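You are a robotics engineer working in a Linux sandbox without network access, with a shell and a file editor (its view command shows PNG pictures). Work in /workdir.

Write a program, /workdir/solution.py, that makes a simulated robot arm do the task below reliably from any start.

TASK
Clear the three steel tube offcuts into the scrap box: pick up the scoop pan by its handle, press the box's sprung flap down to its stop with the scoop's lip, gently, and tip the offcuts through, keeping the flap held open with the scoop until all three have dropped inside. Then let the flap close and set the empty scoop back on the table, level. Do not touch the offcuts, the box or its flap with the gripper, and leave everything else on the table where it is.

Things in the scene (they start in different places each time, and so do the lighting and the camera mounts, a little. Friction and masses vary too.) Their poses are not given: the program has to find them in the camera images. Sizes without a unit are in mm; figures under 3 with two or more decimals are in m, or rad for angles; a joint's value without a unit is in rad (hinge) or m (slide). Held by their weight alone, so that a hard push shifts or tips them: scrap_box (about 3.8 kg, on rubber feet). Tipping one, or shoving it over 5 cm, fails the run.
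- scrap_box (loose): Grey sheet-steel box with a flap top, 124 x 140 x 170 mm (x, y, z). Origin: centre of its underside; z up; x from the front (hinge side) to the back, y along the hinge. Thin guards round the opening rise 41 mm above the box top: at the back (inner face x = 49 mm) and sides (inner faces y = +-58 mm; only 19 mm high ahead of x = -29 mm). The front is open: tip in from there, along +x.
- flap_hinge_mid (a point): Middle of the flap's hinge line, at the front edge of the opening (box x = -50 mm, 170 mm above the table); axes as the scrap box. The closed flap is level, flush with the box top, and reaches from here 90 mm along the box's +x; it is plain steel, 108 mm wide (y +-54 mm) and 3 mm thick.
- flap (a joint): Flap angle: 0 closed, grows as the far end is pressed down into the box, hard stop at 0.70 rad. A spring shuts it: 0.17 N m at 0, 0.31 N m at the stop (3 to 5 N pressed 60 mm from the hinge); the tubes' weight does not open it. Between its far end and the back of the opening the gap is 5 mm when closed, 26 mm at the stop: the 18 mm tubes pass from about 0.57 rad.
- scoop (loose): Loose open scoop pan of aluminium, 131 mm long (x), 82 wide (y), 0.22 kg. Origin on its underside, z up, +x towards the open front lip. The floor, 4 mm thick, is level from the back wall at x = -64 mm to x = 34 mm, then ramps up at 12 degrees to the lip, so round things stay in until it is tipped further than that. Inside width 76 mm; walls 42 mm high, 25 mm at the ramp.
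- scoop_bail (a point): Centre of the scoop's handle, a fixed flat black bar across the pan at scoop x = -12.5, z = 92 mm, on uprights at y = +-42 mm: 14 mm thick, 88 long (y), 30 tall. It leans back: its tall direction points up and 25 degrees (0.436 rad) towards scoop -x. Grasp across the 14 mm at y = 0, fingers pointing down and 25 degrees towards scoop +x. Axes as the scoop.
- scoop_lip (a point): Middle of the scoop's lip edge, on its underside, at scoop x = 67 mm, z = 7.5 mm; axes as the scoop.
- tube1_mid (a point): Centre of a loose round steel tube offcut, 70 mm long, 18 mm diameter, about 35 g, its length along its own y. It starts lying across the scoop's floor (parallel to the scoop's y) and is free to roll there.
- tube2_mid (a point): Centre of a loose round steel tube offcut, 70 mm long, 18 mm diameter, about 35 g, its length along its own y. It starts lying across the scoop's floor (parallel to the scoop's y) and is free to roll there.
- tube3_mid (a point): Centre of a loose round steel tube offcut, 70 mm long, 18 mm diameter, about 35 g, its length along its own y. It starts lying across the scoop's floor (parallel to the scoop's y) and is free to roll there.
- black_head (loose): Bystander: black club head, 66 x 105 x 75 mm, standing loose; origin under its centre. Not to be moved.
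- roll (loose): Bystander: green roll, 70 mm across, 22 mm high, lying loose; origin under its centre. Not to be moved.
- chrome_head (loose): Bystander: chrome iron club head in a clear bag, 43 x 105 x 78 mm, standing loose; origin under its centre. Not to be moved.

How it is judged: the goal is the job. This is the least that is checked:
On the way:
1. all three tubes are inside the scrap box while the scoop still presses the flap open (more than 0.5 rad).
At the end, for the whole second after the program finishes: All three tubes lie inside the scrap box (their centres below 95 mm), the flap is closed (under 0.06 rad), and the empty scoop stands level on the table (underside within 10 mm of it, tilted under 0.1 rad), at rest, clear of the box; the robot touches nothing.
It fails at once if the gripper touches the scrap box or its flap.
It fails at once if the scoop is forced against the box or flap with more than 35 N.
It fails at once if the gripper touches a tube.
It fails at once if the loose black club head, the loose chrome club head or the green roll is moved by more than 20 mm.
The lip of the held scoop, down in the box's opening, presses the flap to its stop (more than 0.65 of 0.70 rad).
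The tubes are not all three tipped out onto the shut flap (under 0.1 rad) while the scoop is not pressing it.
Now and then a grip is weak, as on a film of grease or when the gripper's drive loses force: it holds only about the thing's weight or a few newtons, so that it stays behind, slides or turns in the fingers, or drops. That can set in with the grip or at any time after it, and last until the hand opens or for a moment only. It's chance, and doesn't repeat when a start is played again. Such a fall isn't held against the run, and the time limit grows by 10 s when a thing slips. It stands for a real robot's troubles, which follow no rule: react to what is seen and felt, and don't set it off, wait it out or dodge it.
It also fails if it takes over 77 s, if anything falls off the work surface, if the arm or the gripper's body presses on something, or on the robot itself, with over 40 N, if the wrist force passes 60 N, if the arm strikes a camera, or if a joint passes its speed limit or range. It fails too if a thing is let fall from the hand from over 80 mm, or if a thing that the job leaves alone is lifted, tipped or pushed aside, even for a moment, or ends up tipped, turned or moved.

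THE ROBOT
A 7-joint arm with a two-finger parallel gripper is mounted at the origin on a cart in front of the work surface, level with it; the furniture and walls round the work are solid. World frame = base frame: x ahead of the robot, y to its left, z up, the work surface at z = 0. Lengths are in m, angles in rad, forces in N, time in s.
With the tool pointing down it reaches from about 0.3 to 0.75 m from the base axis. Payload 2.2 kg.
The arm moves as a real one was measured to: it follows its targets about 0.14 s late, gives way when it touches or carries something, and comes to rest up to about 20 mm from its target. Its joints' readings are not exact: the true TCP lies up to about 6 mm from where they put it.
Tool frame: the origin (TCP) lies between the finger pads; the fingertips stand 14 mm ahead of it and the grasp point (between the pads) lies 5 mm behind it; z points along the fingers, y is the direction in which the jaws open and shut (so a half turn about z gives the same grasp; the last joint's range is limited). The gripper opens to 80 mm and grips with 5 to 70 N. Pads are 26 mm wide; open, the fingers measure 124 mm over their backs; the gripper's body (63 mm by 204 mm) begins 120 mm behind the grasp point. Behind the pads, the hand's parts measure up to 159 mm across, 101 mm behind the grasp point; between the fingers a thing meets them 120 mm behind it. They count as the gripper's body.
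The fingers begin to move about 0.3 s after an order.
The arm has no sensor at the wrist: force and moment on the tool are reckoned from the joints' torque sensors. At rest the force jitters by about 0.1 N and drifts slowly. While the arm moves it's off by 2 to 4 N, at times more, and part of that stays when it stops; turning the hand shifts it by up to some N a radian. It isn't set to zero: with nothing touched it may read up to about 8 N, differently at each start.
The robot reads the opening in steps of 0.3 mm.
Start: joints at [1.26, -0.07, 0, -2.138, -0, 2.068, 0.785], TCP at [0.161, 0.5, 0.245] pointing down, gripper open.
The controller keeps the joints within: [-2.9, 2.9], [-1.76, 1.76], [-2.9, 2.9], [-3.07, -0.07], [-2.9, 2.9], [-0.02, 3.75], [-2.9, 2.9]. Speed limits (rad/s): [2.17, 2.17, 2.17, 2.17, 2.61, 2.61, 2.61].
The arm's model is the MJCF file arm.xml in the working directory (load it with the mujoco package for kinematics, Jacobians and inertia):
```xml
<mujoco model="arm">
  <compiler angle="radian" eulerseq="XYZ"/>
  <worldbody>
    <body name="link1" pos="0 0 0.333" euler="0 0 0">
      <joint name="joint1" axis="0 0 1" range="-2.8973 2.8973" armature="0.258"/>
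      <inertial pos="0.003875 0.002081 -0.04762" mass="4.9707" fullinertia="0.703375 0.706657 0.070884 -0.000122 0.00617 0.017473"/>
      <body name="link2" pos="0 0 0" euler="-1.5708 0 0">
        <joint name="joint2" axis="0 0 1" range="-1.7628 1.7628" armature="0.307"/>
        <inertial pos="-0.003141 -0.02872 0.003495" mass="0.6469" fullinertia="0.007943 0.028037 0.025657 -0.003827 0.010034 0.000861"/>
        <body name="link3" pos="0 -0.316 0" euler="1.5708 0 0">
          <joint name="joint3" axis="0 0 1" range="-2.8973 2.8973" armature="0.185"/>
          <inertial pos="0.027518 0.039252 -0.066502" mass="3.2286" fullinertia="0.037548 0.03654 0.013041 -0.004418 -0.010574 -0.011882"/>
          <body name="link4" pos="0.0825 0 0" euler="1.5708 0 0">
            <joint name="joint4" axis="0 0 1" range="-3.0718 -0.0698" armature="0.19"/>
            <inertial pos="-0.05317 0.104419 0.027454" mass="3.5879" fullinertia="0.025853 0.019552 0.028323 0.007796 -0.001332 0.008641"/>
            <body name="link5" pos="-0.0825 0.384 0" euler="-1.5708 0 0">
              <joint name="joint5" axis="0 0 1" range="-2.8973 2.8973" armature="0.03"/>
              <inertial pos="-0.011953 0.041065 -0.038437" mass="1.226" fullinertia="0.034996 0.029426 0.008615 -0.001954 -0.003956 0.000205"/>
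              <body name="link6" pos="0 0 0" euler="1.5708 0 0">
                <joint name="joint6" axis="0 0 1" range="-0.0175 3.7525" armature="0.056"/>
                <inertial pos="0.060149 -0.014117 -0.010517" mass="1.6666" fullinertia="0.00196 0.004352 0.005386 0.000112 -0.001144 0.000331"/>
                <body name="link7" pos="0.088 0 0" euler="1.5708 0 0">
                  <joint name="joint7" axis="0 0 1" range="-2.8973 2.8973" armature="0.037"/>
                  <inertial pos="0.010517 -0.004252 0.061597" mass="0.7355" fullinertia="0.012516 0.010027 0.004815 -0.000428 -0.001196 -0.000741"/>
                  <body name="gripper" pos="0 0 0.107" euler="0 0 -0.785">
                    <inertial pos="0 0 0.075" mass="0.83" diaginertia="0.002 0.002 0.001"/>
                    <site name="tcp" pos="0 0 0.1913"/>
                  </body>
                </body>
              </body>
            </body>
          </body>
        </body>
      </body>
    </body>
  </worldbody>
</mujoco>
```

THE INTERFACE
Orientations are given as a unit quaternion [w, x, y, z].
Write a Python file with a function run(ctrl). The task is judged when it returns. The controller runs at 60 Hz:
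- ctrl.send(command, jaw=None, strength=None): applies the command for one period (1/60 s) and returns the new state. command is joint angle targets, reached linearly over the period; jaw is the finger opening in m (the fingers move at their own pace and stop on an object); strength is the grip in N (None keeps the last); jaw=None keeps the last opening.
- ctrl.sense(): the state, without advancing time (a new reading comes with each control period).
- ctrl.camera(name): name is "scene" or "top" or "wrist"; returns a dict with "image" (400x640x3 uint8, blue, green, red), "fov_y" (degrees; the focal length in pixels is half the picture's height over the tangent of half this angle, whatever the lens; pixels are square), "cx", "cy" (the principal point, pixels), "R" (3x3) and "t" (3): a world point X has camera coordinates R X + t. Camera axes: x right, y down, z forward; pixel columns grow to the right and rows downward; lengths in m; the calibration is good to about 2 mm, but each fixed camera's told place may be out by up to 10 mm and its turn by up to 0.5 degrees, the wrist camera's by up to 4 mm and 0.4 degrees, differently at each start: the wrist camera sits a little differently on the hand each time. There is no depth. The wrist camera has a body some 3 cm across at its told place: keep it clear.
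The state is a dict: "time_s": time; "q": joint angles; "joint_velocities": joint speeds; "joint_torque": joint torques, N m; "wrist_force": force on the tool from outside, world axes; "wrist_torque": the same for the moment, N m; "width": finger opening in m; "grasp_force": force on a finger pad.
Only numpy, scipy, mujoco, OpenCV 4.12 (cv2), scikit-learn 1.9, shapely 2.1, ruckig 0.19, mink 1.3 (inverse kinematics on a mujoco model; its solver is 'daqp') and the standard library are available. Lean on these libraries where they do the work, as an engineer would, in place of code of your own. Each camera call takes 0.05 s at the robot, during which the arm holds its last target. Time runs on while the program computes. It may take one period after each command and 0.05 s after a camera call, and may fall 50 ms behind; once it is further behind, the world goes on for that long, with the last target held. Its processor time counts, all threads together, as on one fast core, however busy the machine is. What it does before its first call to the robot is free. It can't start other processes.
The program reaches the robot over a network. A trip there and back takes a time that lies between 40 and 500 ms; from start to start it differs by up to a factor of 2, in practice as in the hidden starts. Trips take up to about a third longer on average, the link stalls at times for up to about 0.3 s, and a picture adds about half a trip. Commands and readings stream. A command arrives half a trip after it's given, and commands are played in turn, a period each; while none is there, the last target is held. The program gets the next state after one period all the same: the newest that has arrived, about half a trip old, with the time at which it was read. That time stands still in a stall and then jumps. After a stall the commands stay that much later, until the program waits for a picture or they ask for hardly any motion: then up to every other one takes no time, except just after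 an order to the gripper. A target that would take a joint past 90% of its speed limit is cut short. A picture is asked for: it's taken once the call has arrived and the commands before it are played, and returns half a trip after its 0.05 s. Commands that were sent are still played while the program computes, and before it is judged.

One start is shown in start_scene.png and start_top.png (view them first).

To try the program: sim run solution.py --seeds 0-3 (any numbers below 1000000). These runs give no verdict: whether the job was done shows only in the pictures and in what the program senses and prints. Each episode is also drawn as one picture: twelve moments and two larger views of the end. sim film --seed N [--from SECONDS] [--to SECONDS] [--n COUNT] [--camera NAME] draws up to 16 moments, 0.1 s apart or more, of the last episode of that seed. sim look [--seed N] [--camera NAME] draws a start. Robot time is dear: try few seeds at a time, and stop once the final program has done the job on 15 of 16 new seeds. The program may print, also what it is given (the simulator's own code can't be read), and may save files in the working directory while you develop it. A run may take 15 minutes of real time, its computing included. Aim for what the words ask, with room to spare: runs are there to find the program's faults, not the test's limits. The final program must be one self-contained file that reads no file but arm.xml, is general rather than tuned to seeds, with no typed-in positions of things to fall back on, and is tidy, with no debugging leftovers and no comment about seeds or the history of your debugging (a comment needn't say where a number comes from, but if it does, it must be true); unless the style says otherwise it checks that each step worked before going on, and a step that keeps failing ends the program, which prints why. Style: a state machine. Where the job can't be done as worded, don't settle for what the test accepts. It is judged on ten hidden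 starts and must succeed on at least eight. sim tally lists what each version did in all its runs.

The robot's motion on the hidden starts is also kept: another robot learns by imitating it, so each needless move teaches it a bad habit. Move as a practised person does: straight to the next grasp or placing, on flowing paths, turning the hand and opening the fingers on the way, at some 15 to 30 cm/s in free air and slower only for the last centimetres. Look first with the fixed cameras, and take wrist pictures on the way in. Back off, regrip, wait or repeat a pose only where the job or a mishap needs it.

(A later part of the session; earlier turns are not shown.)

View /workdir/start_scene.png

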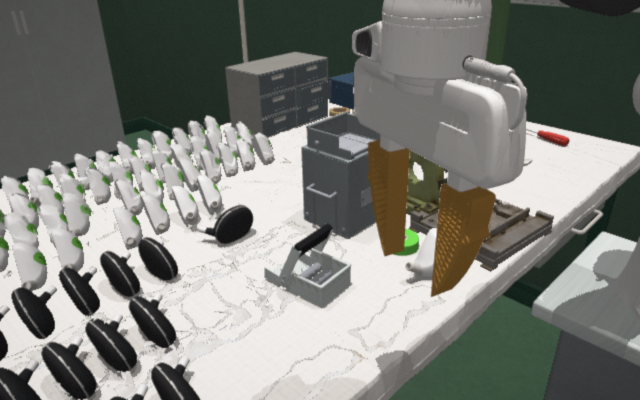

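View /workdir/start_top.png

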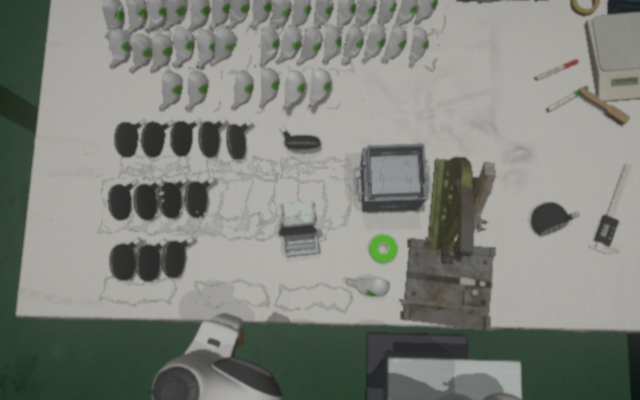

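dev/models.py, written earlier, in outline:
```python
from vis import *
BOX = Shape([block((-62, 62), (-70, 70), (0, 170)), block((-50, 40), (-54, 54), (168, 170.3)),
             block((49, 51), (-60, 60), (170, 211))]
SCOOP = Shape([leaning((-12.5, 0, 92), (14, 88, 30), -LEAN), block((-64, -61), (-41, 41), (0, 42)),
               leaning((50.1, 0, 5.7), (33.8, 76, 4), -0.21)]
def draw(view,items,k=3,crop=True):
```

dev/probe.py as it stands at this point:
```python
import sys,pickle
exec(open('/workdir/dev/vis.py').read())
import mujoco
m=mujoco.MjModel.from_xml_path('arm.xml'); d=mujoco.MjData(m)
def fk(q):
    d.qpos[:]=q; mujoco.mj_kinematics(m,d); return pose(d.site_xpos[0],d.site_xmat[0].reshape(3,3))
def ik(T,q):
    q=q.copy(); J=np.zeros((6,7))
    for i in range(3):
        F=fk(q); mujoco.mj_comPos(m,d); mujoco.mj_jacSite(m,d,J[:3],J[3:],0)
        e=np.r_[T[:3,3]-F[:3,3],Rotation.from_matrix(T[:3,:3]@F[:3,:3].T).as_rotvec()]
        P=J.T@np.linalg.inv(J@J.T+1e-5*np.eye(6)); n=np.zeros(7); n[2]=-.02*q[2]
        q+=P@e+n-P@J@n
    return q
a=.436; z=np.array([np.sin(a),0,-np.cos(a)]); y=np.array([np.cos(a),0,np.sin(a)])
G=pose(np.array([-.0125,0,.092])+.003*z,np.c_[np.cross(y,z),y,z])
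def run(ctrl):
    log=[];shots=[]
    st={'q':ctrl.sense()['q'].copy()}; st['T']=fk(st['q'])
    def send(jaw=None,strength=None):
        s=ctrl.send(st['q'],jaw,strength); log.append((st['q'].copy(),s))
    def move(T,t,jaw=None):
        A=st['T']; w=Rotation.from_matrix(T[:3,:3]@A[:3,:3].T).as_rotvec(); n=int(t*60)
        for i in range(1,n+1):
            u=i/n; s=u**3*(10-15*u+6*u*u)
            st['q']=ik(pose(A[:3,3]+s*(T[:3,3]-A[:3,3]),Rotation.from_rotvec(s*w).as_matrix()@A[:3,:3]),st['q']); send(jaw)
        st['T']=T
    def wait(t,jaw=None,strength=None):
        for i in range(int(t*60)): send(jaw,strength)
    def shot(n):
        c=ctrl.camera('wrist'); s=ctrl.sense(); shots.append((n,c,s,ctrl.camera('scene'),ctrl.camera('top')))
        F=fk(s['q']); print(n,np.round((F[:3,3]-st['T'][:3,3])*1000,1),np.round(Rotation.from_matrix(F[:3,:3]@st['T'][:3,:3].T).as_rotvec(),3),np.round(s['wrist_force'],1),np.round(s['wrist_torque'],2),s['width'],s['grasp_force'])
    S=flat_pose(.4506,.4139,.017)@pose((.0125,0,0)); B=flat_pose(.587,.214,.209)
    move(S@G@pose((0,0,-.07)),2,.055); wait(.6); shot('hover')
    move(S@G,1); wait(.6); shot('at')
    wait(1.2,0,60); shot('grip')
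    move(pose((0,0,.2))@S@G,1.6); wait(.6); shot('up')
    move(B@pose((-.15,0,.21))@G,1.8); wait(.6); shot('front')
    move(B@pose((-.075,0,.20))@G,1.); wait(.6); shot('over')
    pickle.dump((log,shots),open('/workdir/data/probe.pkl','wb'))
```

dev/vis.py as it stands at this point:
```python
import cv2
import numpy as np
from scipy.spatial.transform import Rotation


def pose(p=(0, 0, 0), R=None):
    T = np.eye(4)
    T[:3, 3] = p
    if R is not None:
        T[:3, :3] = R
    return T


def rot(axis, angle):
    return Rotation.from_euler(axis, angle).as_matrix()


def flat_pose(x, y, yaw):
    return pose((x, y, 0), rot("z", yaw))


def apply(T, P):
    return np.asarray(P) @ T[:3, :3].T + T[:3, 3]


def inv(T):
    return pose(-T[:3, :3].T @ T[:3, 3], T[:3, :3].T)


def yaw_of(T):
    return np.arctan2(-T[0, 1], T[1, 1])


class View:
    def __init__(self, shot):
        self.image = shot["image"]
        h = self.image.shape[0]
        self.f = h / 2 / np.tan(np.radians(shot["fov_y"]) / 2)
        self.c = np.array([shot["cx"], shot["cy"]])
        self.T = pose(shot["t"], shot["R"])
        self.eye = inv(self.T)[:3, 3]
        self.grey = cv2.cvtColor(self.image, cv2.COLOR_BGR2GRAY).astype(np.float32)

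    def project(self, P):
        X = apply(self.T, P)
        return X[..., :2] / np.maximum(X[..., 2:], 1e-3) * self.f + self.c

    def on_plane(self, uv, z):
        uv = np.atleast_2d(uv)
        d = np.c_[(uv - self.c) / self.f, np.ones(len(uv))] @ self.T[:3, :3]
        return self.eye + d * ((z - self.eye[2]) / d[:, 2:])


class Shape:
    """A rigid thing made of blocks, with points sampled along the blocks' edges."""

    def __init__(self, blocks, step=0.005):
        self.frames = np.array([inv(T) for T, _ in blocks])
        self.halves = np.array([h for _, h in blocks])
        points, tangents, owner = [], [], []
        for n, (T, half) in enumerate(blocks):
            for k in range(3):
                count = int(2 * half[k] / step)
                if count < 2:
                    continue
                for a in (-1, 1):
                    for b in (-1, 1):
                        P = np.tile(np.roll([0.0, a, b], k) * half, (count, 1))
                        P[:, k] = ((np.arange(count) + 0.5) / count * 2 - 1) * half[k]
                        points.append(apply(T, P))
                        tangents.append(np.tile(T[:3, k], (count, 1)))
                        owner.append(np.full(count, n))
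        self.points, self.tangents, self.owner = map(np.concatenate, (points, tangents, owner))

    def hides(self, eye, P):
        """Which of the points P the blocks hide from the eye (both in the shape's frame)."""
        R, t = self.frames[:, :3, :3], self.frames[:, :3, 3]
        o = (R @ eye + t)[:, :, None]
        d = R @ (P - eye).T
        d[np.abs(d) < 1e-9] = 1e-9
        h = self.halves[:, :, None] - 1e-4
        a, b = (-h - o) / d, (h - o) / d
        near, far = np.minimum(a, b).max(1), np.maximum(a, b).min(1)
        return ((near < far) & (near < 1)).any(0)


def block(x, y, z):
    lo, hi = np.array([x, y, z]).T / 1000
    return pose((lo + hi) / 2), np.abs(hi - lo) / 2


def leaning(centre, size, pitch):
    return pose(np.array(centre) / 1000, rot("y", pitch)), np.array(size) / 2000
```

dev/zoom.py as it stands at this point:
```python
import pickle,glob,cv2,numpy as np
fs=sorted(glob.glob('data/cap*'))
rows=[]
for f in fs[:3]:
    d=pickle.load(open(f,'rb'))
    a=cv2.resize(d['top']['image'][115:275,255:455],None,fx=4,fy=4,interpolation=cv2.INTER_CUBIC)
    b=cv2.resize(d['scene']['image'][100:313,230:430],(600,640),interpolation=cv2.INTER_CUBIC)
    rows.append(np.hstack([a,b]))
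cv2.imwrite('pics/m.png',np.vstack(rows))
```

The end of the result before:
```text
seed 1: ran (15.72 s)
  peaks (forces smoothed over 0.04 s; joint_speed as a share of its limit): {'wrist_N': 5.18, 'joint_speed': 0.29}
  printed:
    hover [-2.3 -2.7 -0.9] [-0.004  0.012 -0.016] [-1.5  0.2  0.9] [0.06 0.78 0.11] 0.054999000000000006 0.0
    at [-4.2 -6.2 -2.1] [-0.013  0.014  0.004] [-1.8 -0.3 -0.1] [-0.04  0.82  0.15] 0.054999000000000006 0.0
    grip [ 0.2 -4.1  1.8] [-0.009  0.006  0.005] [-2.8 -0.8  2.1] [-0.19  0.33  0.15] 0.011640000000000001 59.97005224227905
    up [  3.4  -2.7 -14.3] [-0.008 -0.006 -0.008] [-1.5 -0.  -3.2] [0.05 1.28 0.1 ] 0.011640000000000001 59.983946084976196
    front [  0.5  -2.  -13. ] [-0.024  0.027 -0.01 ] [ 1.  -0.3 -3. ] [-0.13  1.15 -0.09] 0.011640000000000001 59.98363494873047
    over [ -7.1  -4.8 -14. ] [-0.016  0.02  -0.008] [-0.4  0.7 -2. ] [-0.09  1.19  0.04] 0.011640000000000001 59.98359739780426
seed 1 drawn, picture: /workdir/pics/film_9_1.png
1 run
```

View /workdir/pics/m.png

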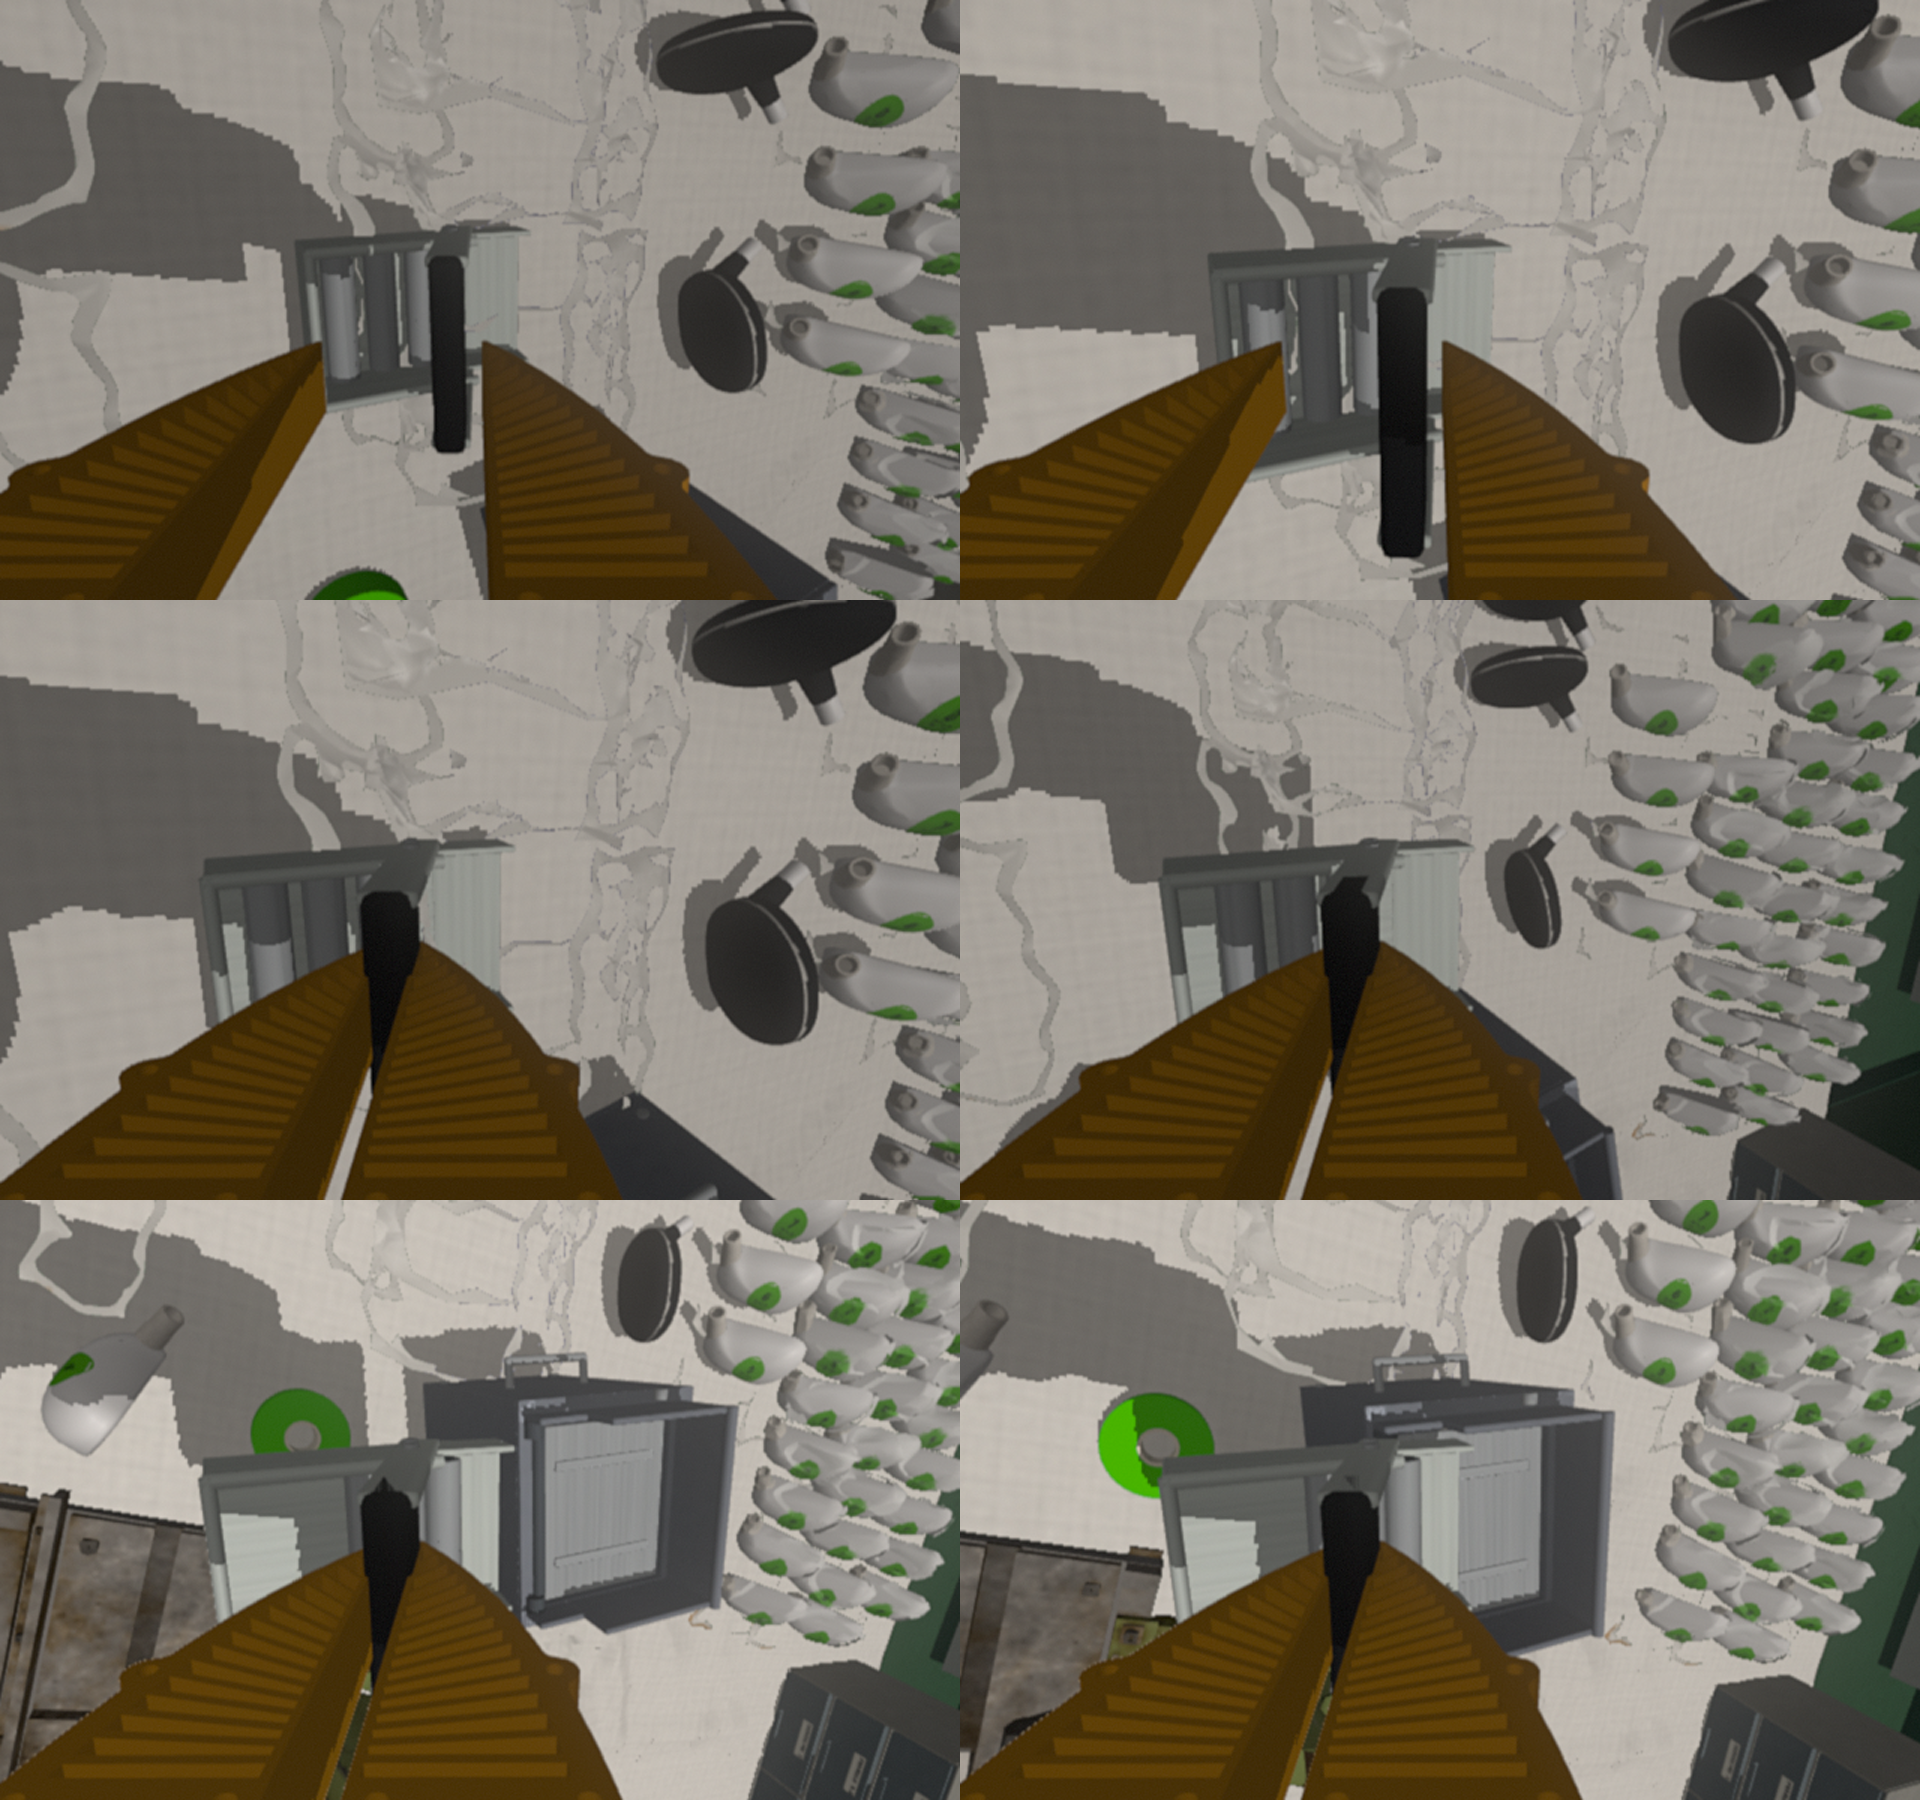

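```bash
cd /workdir; cat >> dev/vis.py <<'E'


def nudge(T, v):
    """T moved by a translation and a rotation vector given in its own frame."""
    return T @ pose(v[:3], Rotation.from_rotvec(v[3:]).as_matrix())


def offset(A, B):
    """The nudge that takes A to B."""
    D = inv(A) @ B
    return np.r_[D[:3, 3], Rotation.from_matrix(D[:3, :3]).as_rotvec()]


def sample(image, uv):
    uv = uv.astype(np.float32)
    return cv2.remap(image, uv[..., 0], uv[..., 1], cv2.INTER_LINEAR, borderValue=0)


def edge_terms(shape, T, view, reach, cover):
    """For each visible edge point: Jacobian, distance to the picture's edge (pixels), its strength."""
    keep = ~shape.hides(apply(inv(T), view.eye), shape.points)
    for other, To in cover:
        keep &= ~other.hides(apply(inv(To), view.eye), apply(inv(To) @ T, shape.points))
    uv = view.project(apply(T, shape.points))
    keep &= sample(view.usable, uv[None])[0] > 0.99
    P, uv = shape.points[keep], uv[keep]
    if len(P) < 10:
        return np.zeros((0, 6)), np.zeros(0), np.zeros(0)
    along = view.project(apply(T, P + 1e-3 * shape.tangents[keep])) - uv
    length = np.linalg.norm(along, axis=1, keepdims=True)
    n = along[:, ::-1] * [1, -1] / (length + 1e-9)
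    steps = np.arange(-reach, reach + 0.1, 0.5)
    at = uv[:, None] + steps[:, None] * n[:, None]
    gx, gy = sample(view.gx, at), sample(view.gy, at)
    across = np.abs(gx * n[:, :1] + gy * n[:, 1:])
    g = across * (across / (np.hypot(gx, gy) + 1e-6)) ** 4
    peak = np.zeros_like(g)
    peak[:, 1:-1] = g[:, 1:-1] * (g[:, 1:-1] >= np.maximum(g[:, :-2], g[:, 2:]))
    strength = peak / (peak + 0.03) * np.exp(-2 * (steps / reach) ** 2)
    best = strength.argmax(1)
    C = view.T @ T
    X = apply(C, P)
    dX = np.c_[n, -(n * X[:, :2]).sum(1) / X[:, 2]] * view.f / X[:, 2:] @ C[:3, :3]
    return np.c_[dX, np.cross(P, dX)], steps[best], strength.max(1)


def fit(shape, T, view, sigma, reaches, cover=()):
    """Pull the shape's edges onto the picture's; sigma is the prior's spread per degree of freedom."""
    prior, W = T, np.diag(1 / np.square(sigma))
    for reach in reaches:
        J, r, w = edge_terms(shape, T, view, reach, cover)
        v, back = np.zeros(6), offset(T, prior)
        for _ in range(4):
            k = 0.1 * w ** 2 / (1 + ((r - J @ v) / (0.3 * reach)) ** 2)
            v = np.linalg.solve(J.T * k @ J + W, J.T * k @ r + W @ back)
        T = nudge(T, v)
    w = edge_terms(shape, T, view, 2.5, cover)[2]
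    return T, w.mean() if len(w) else 0.0
E
python - <<'E'
s=open('dev/vis.py').read()
s=s.replace('''.astype(np.float32)

    def project''','''.astype(np.float32)
        log = cv2.GaussianBlur(np.log(self.grey + 20), (0, 0), 0.7)
        self.gx, self.gy = (cv2.Sobel(log, cv2.CV_32F, *k, scale=1 / 8) for k in ((1, 0), (0, 1)))
        blue, _, red = cv2.split(cv2.blur(self.image, (3, 3)).astype(np.float32))
        finger = (red > 1.8 * blue + 15).astype(np.uint8)
        self.usable = 1 - cv2.dilate(finger, np.ones((7, 7))).astype(np.float32)

    def project''')
open('dev/vis.py','w').write(s)
E
cat > dev/t3.py <<'E'
import sys,time; sys.path.insert(0,'dev')
from models import *
exec(open('dev/probe.py').read().split('def run')[0].split('\n',2)[2])
import pickle
log,sh=pickle.load(open('data/probe.pkl','rb'))
S=flat_pose(.4506,.4139,.017)@pose((.0125,0,0)); B=flat_pose(.587,.214,.209)
ims=[]
sig=[.01,.01,.01,.03,.03,.1]
R=[24,16,12,8,6,4,4,3,3,2.5,2.5]
def pr(n,v,s): print(n,np.round(v[:3]*1000,1),np.round(np.degrees(v[3:]),2),round(s,3))
for n,c,s,_,_ in sh:
    v=View(c); F=fk(s['q']); t=time.time()
    S0=S if n in('hover','at') else F@inv(G)
    T,sc=fit(SCOOP,S0,v,sig,R); pr(n,offset(S0,T),sc); it=[(SCOOP,T)]
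    if n in('front','over'):
        Tb,sc=fit(BOX,B,v,sig,R,[(SCOOP,T)]); pr('  box',offset(B,Tb),sc)
        ims.append(draw(v,[(BOX,Tb)],4))
    print(time.time()-t)
    if n in('hover','up'): ims.append(draw(v,it,4))
cv2.imwrite('pics/m.png',tile(ims,2,(960,900)))
E
python dev/t3.py
```

View /workdir/pics/m.png

```text
hover [-2.  -7.2 -4.7] [ 0.2  -0.63 -0.26] 0.244
0.011082887649536133
at [-3.4 -5.8 -1.7] [-0.03 -0.39 -0.17] 0.181
0.010863542556762695
grip [-1.8 -2.6 -1.2] [-0.08 -0.53 -2.95] 0.219
0.00857090950012207
up [-2.4 -3.2 -3.9] [-0.17  0.1  -3.09] 0.218
0.008527755737304688
front [-2.3 -2.9 -0.4] [ 0.   -0.24 -2.55] 0.254
  box [ 4.  -3.6  3. ] [-0.29 -0.32  1.76] 0.296
0.02766585350036621
over [ 1.5 -0.2 -5.8] [-0.03  0.45 -0.18] 0.323
  box [ 5.4 -3.1 -2.6] [-0.48  0.6   1.51] 0.251
0.027958393096923828
```

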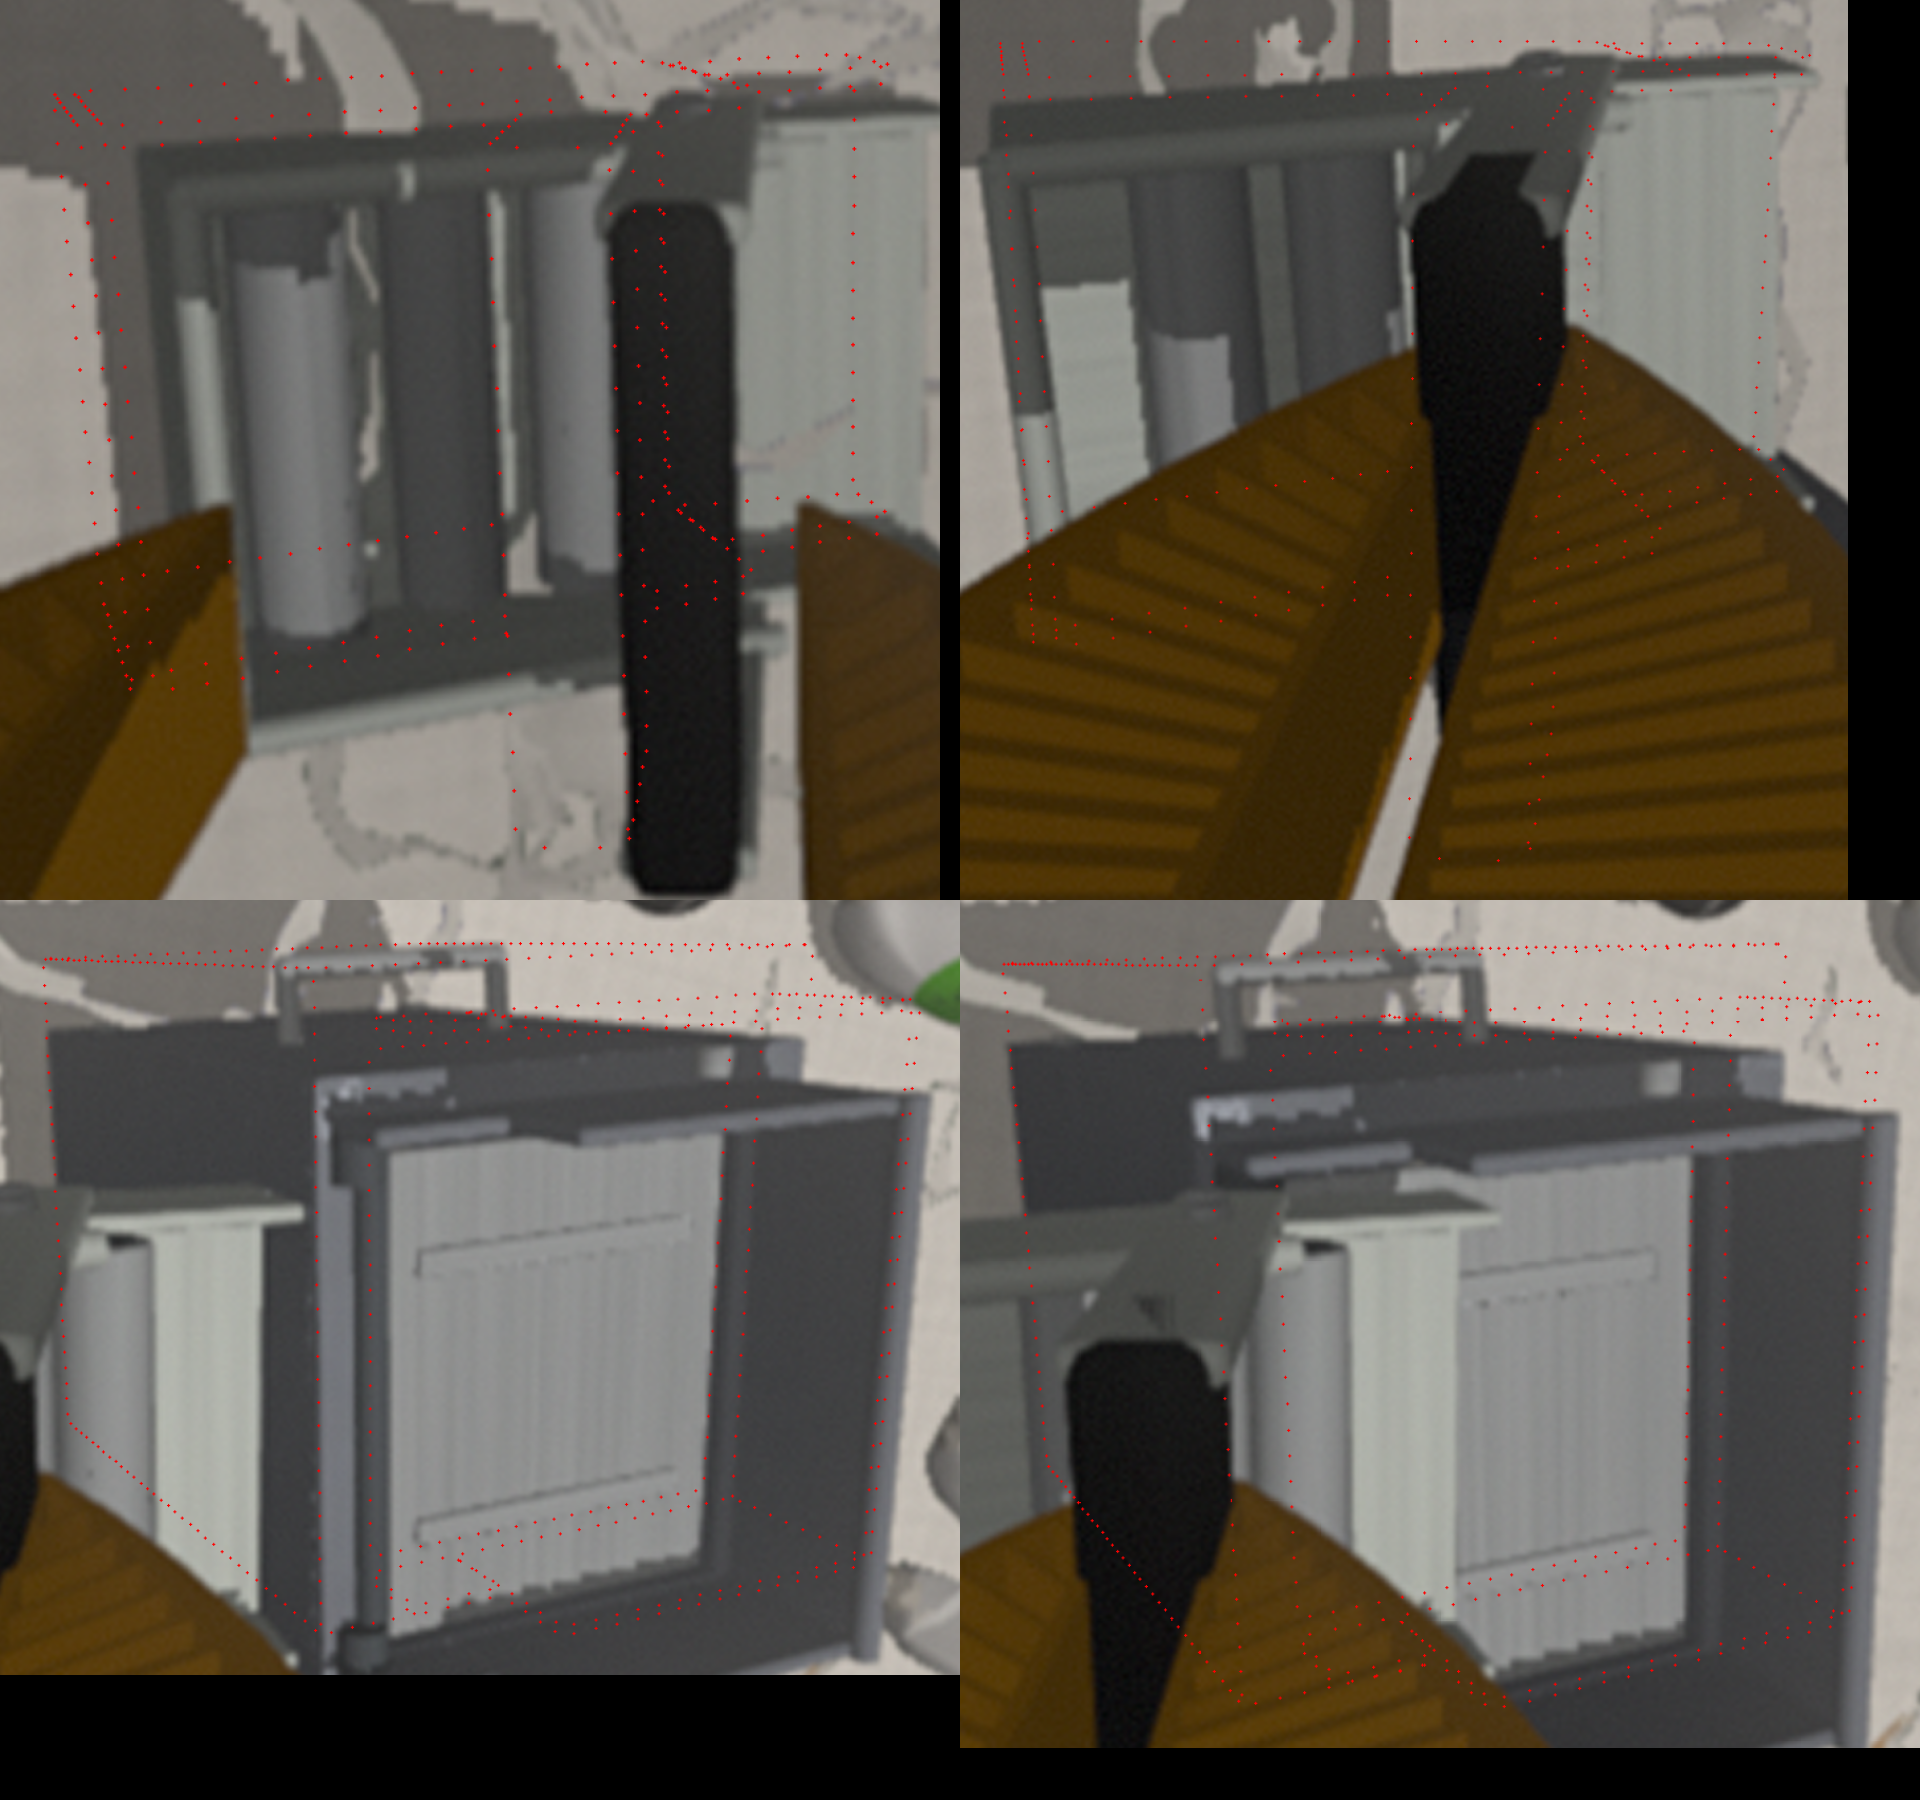

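```bash
cd /workdir; python - <<'E'
s=open('dev/vis.py').read()
a=s.index('def edge_terms'); b=s.index('    steps = np.arange(-reach')
s=s[:a]+'''def outline(shape, T, view, cover):
    """The visible edge points: in the shape's frame, in pixels, and their normals in the picture."""
    keep = ~shape.hides(apply(inv(T), view.eye), shape.points)
    for other, To in cover:
        keep &= ~other.hides(apply(inv(To), view.eye), apply(inv(To) @ T, shape.points))
    P = shape.points[keep]
    uv = view.project(apply(T, P))
    along = view.project(apply(T, P + 1e-3 * shape.tangents[keep])) - uv
    length = np.linalg.norm(along, axis=1)
    keep = length > 0.35 * np.median(length)
    return P[keep], uv[keep], (along[:, ::-1] * [1, -1] / length[:, None])[keep]


def search(shape, guesses, view, radius, cover=(), count=3):
    """Slide each guess across the picture; return the poses whose edges match best."""
    maps, found = view.edge_maps(), []
    r, pad = int(radius / 2), (maps.shape[1] - view.grey.shape[0] // 2) // 2
    for T in guesses:
        _, uv, n = outline(shape, T, view, cover)
        bins = np.round(np.arctan2(n[:, 1], n[:, 0]) / np.pi * 8).astype(int) % 8
        total = np.zeros((2 * r + 1, 2 * r + 1), np.float32)
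        corner = np.round((uv - 0.5) / 2).astype(int) + pad - r
        inside = ((corner >= 0) & (corner + 2 * r + 1 <= maps.shape[:0:-1])).all(1)
        for k, (u, v) in zip(bins[inside], corner[inside]):
            total += maps[k, v:v + 2 * r + 1, u:u + 2 * r + 1]
        for _ in range(2):
            v, u = np.unravel_index(total.argmax(), total.shape)
            depth = apply(view.T @ T, shape.points.mean(0))[2]
            shift = np.array([u - r, v - r, 0]) * 2 * depth / view.f @ view.T[:3, :3]
            found.append((total[v, u] / len(uv), pose(shift) @ T))
            total[max(v - 2, 0):v + 3, max(u - 2, 0):u + 3] = 0
    return [T for _, T in sorted(found, key=lambda f: -f[0])[:count]]


def edge_terms(shape, T, view, reach, cover):
    """For each visible edge point: Jacobian, distance to the picture's edge (pixels), its strength."""
    P, uv, n = outline(shape, T, view, cover)
    keep = sample(view.usable, uv[None])[0] > 0.99
    P, uv, n = P[keep], uv[keep], n[keep]
    if len(P) < 10:
        return np.zeros((0, 6)), np.zeros(0), np.zeros(0)
'''+s[b:]
s=s.replace('''    def project''','''    def edge_maps(self):
        """Edge strength in eight directions, at half size and padded."""
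        size = np.hypot(self.gx, self.gy)
        strength = size ** 2 / (size ** 2 + 0.03 ** 2)
        direction = np.arctan2(self.gy, self.gx) / np.pi * 8
        maps = []
        for k in range(8):
            m = strength * np.clip(1.5 - np.abs((direction - k + 4) % 8 - 4), 0, 1)
            m = np.where(self.usable > 0, m, np.float32(0.15))
            m = cv2.resize(m, None, fx=0.5, fy=0.5, interpolation=cv2.INTER_AREA)
            maps.append(np.pad(cv2.GaussianBlur(m, (0, 0), 0.7), 60, constant_values=0.15))
        return np.array(maps)

    def project''',1)
open('dev/vis.py','w').write(s)
s=open('dev/t3.py').read()
s=s.replace("R=[24,16,12,8,6,4,4,3,3,2.5,2.5]",'''R=[6,4,4,3,3,2.5,2.5]
def loc(sh,T,v,sig,R,cover=()):
    g=search(sh,[nudge(T,[0,0,0,0,0,a]) for a in(-.04,0,.04)],v,44,cover)
    return max((fit(sh,x,v,sig,R,cover) for x in g),key=lambda r:r[1])''').replace("=fit(SC","=loc(SC").replace("=fit(BO","=loc(BO")
open('dev/t3.py','w').write(s)
E
python dev/t3.py
```

View /workdir/pics/m.png

```text
hover [  8.2 -14.6   3. ] [-0.31  0.13 -0.69] 0.484
0.05104708671569824
at [  8.2 -14.2   7. ] [-0.31  0.53 -0.3 ] 0.383
0.04784226417541504
grip [-0.9 -8.7  0.4] [-0.31 -0.4   0.23] 0.417
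0.04746437072753906
up [-2.4 -6.7  2.9] [-0.3  -0.14  2.25] 0.383
0.04650592803955078
front [-1.2 -8.6 -1. ] [-0.06 -0.08  0.23] 0.47
  box [  4.3 -23.6   3.5] [-0.05 -0.29  1.93] 0.541
0.10646319389343262
over [-1.3 -8.5 -1.4] [ 0.04 -0.02  0.16] 0.46
  box [  0.6 -23.3   5.7] [-0.65  0.57  1.68] 0.506
0.1015625
```

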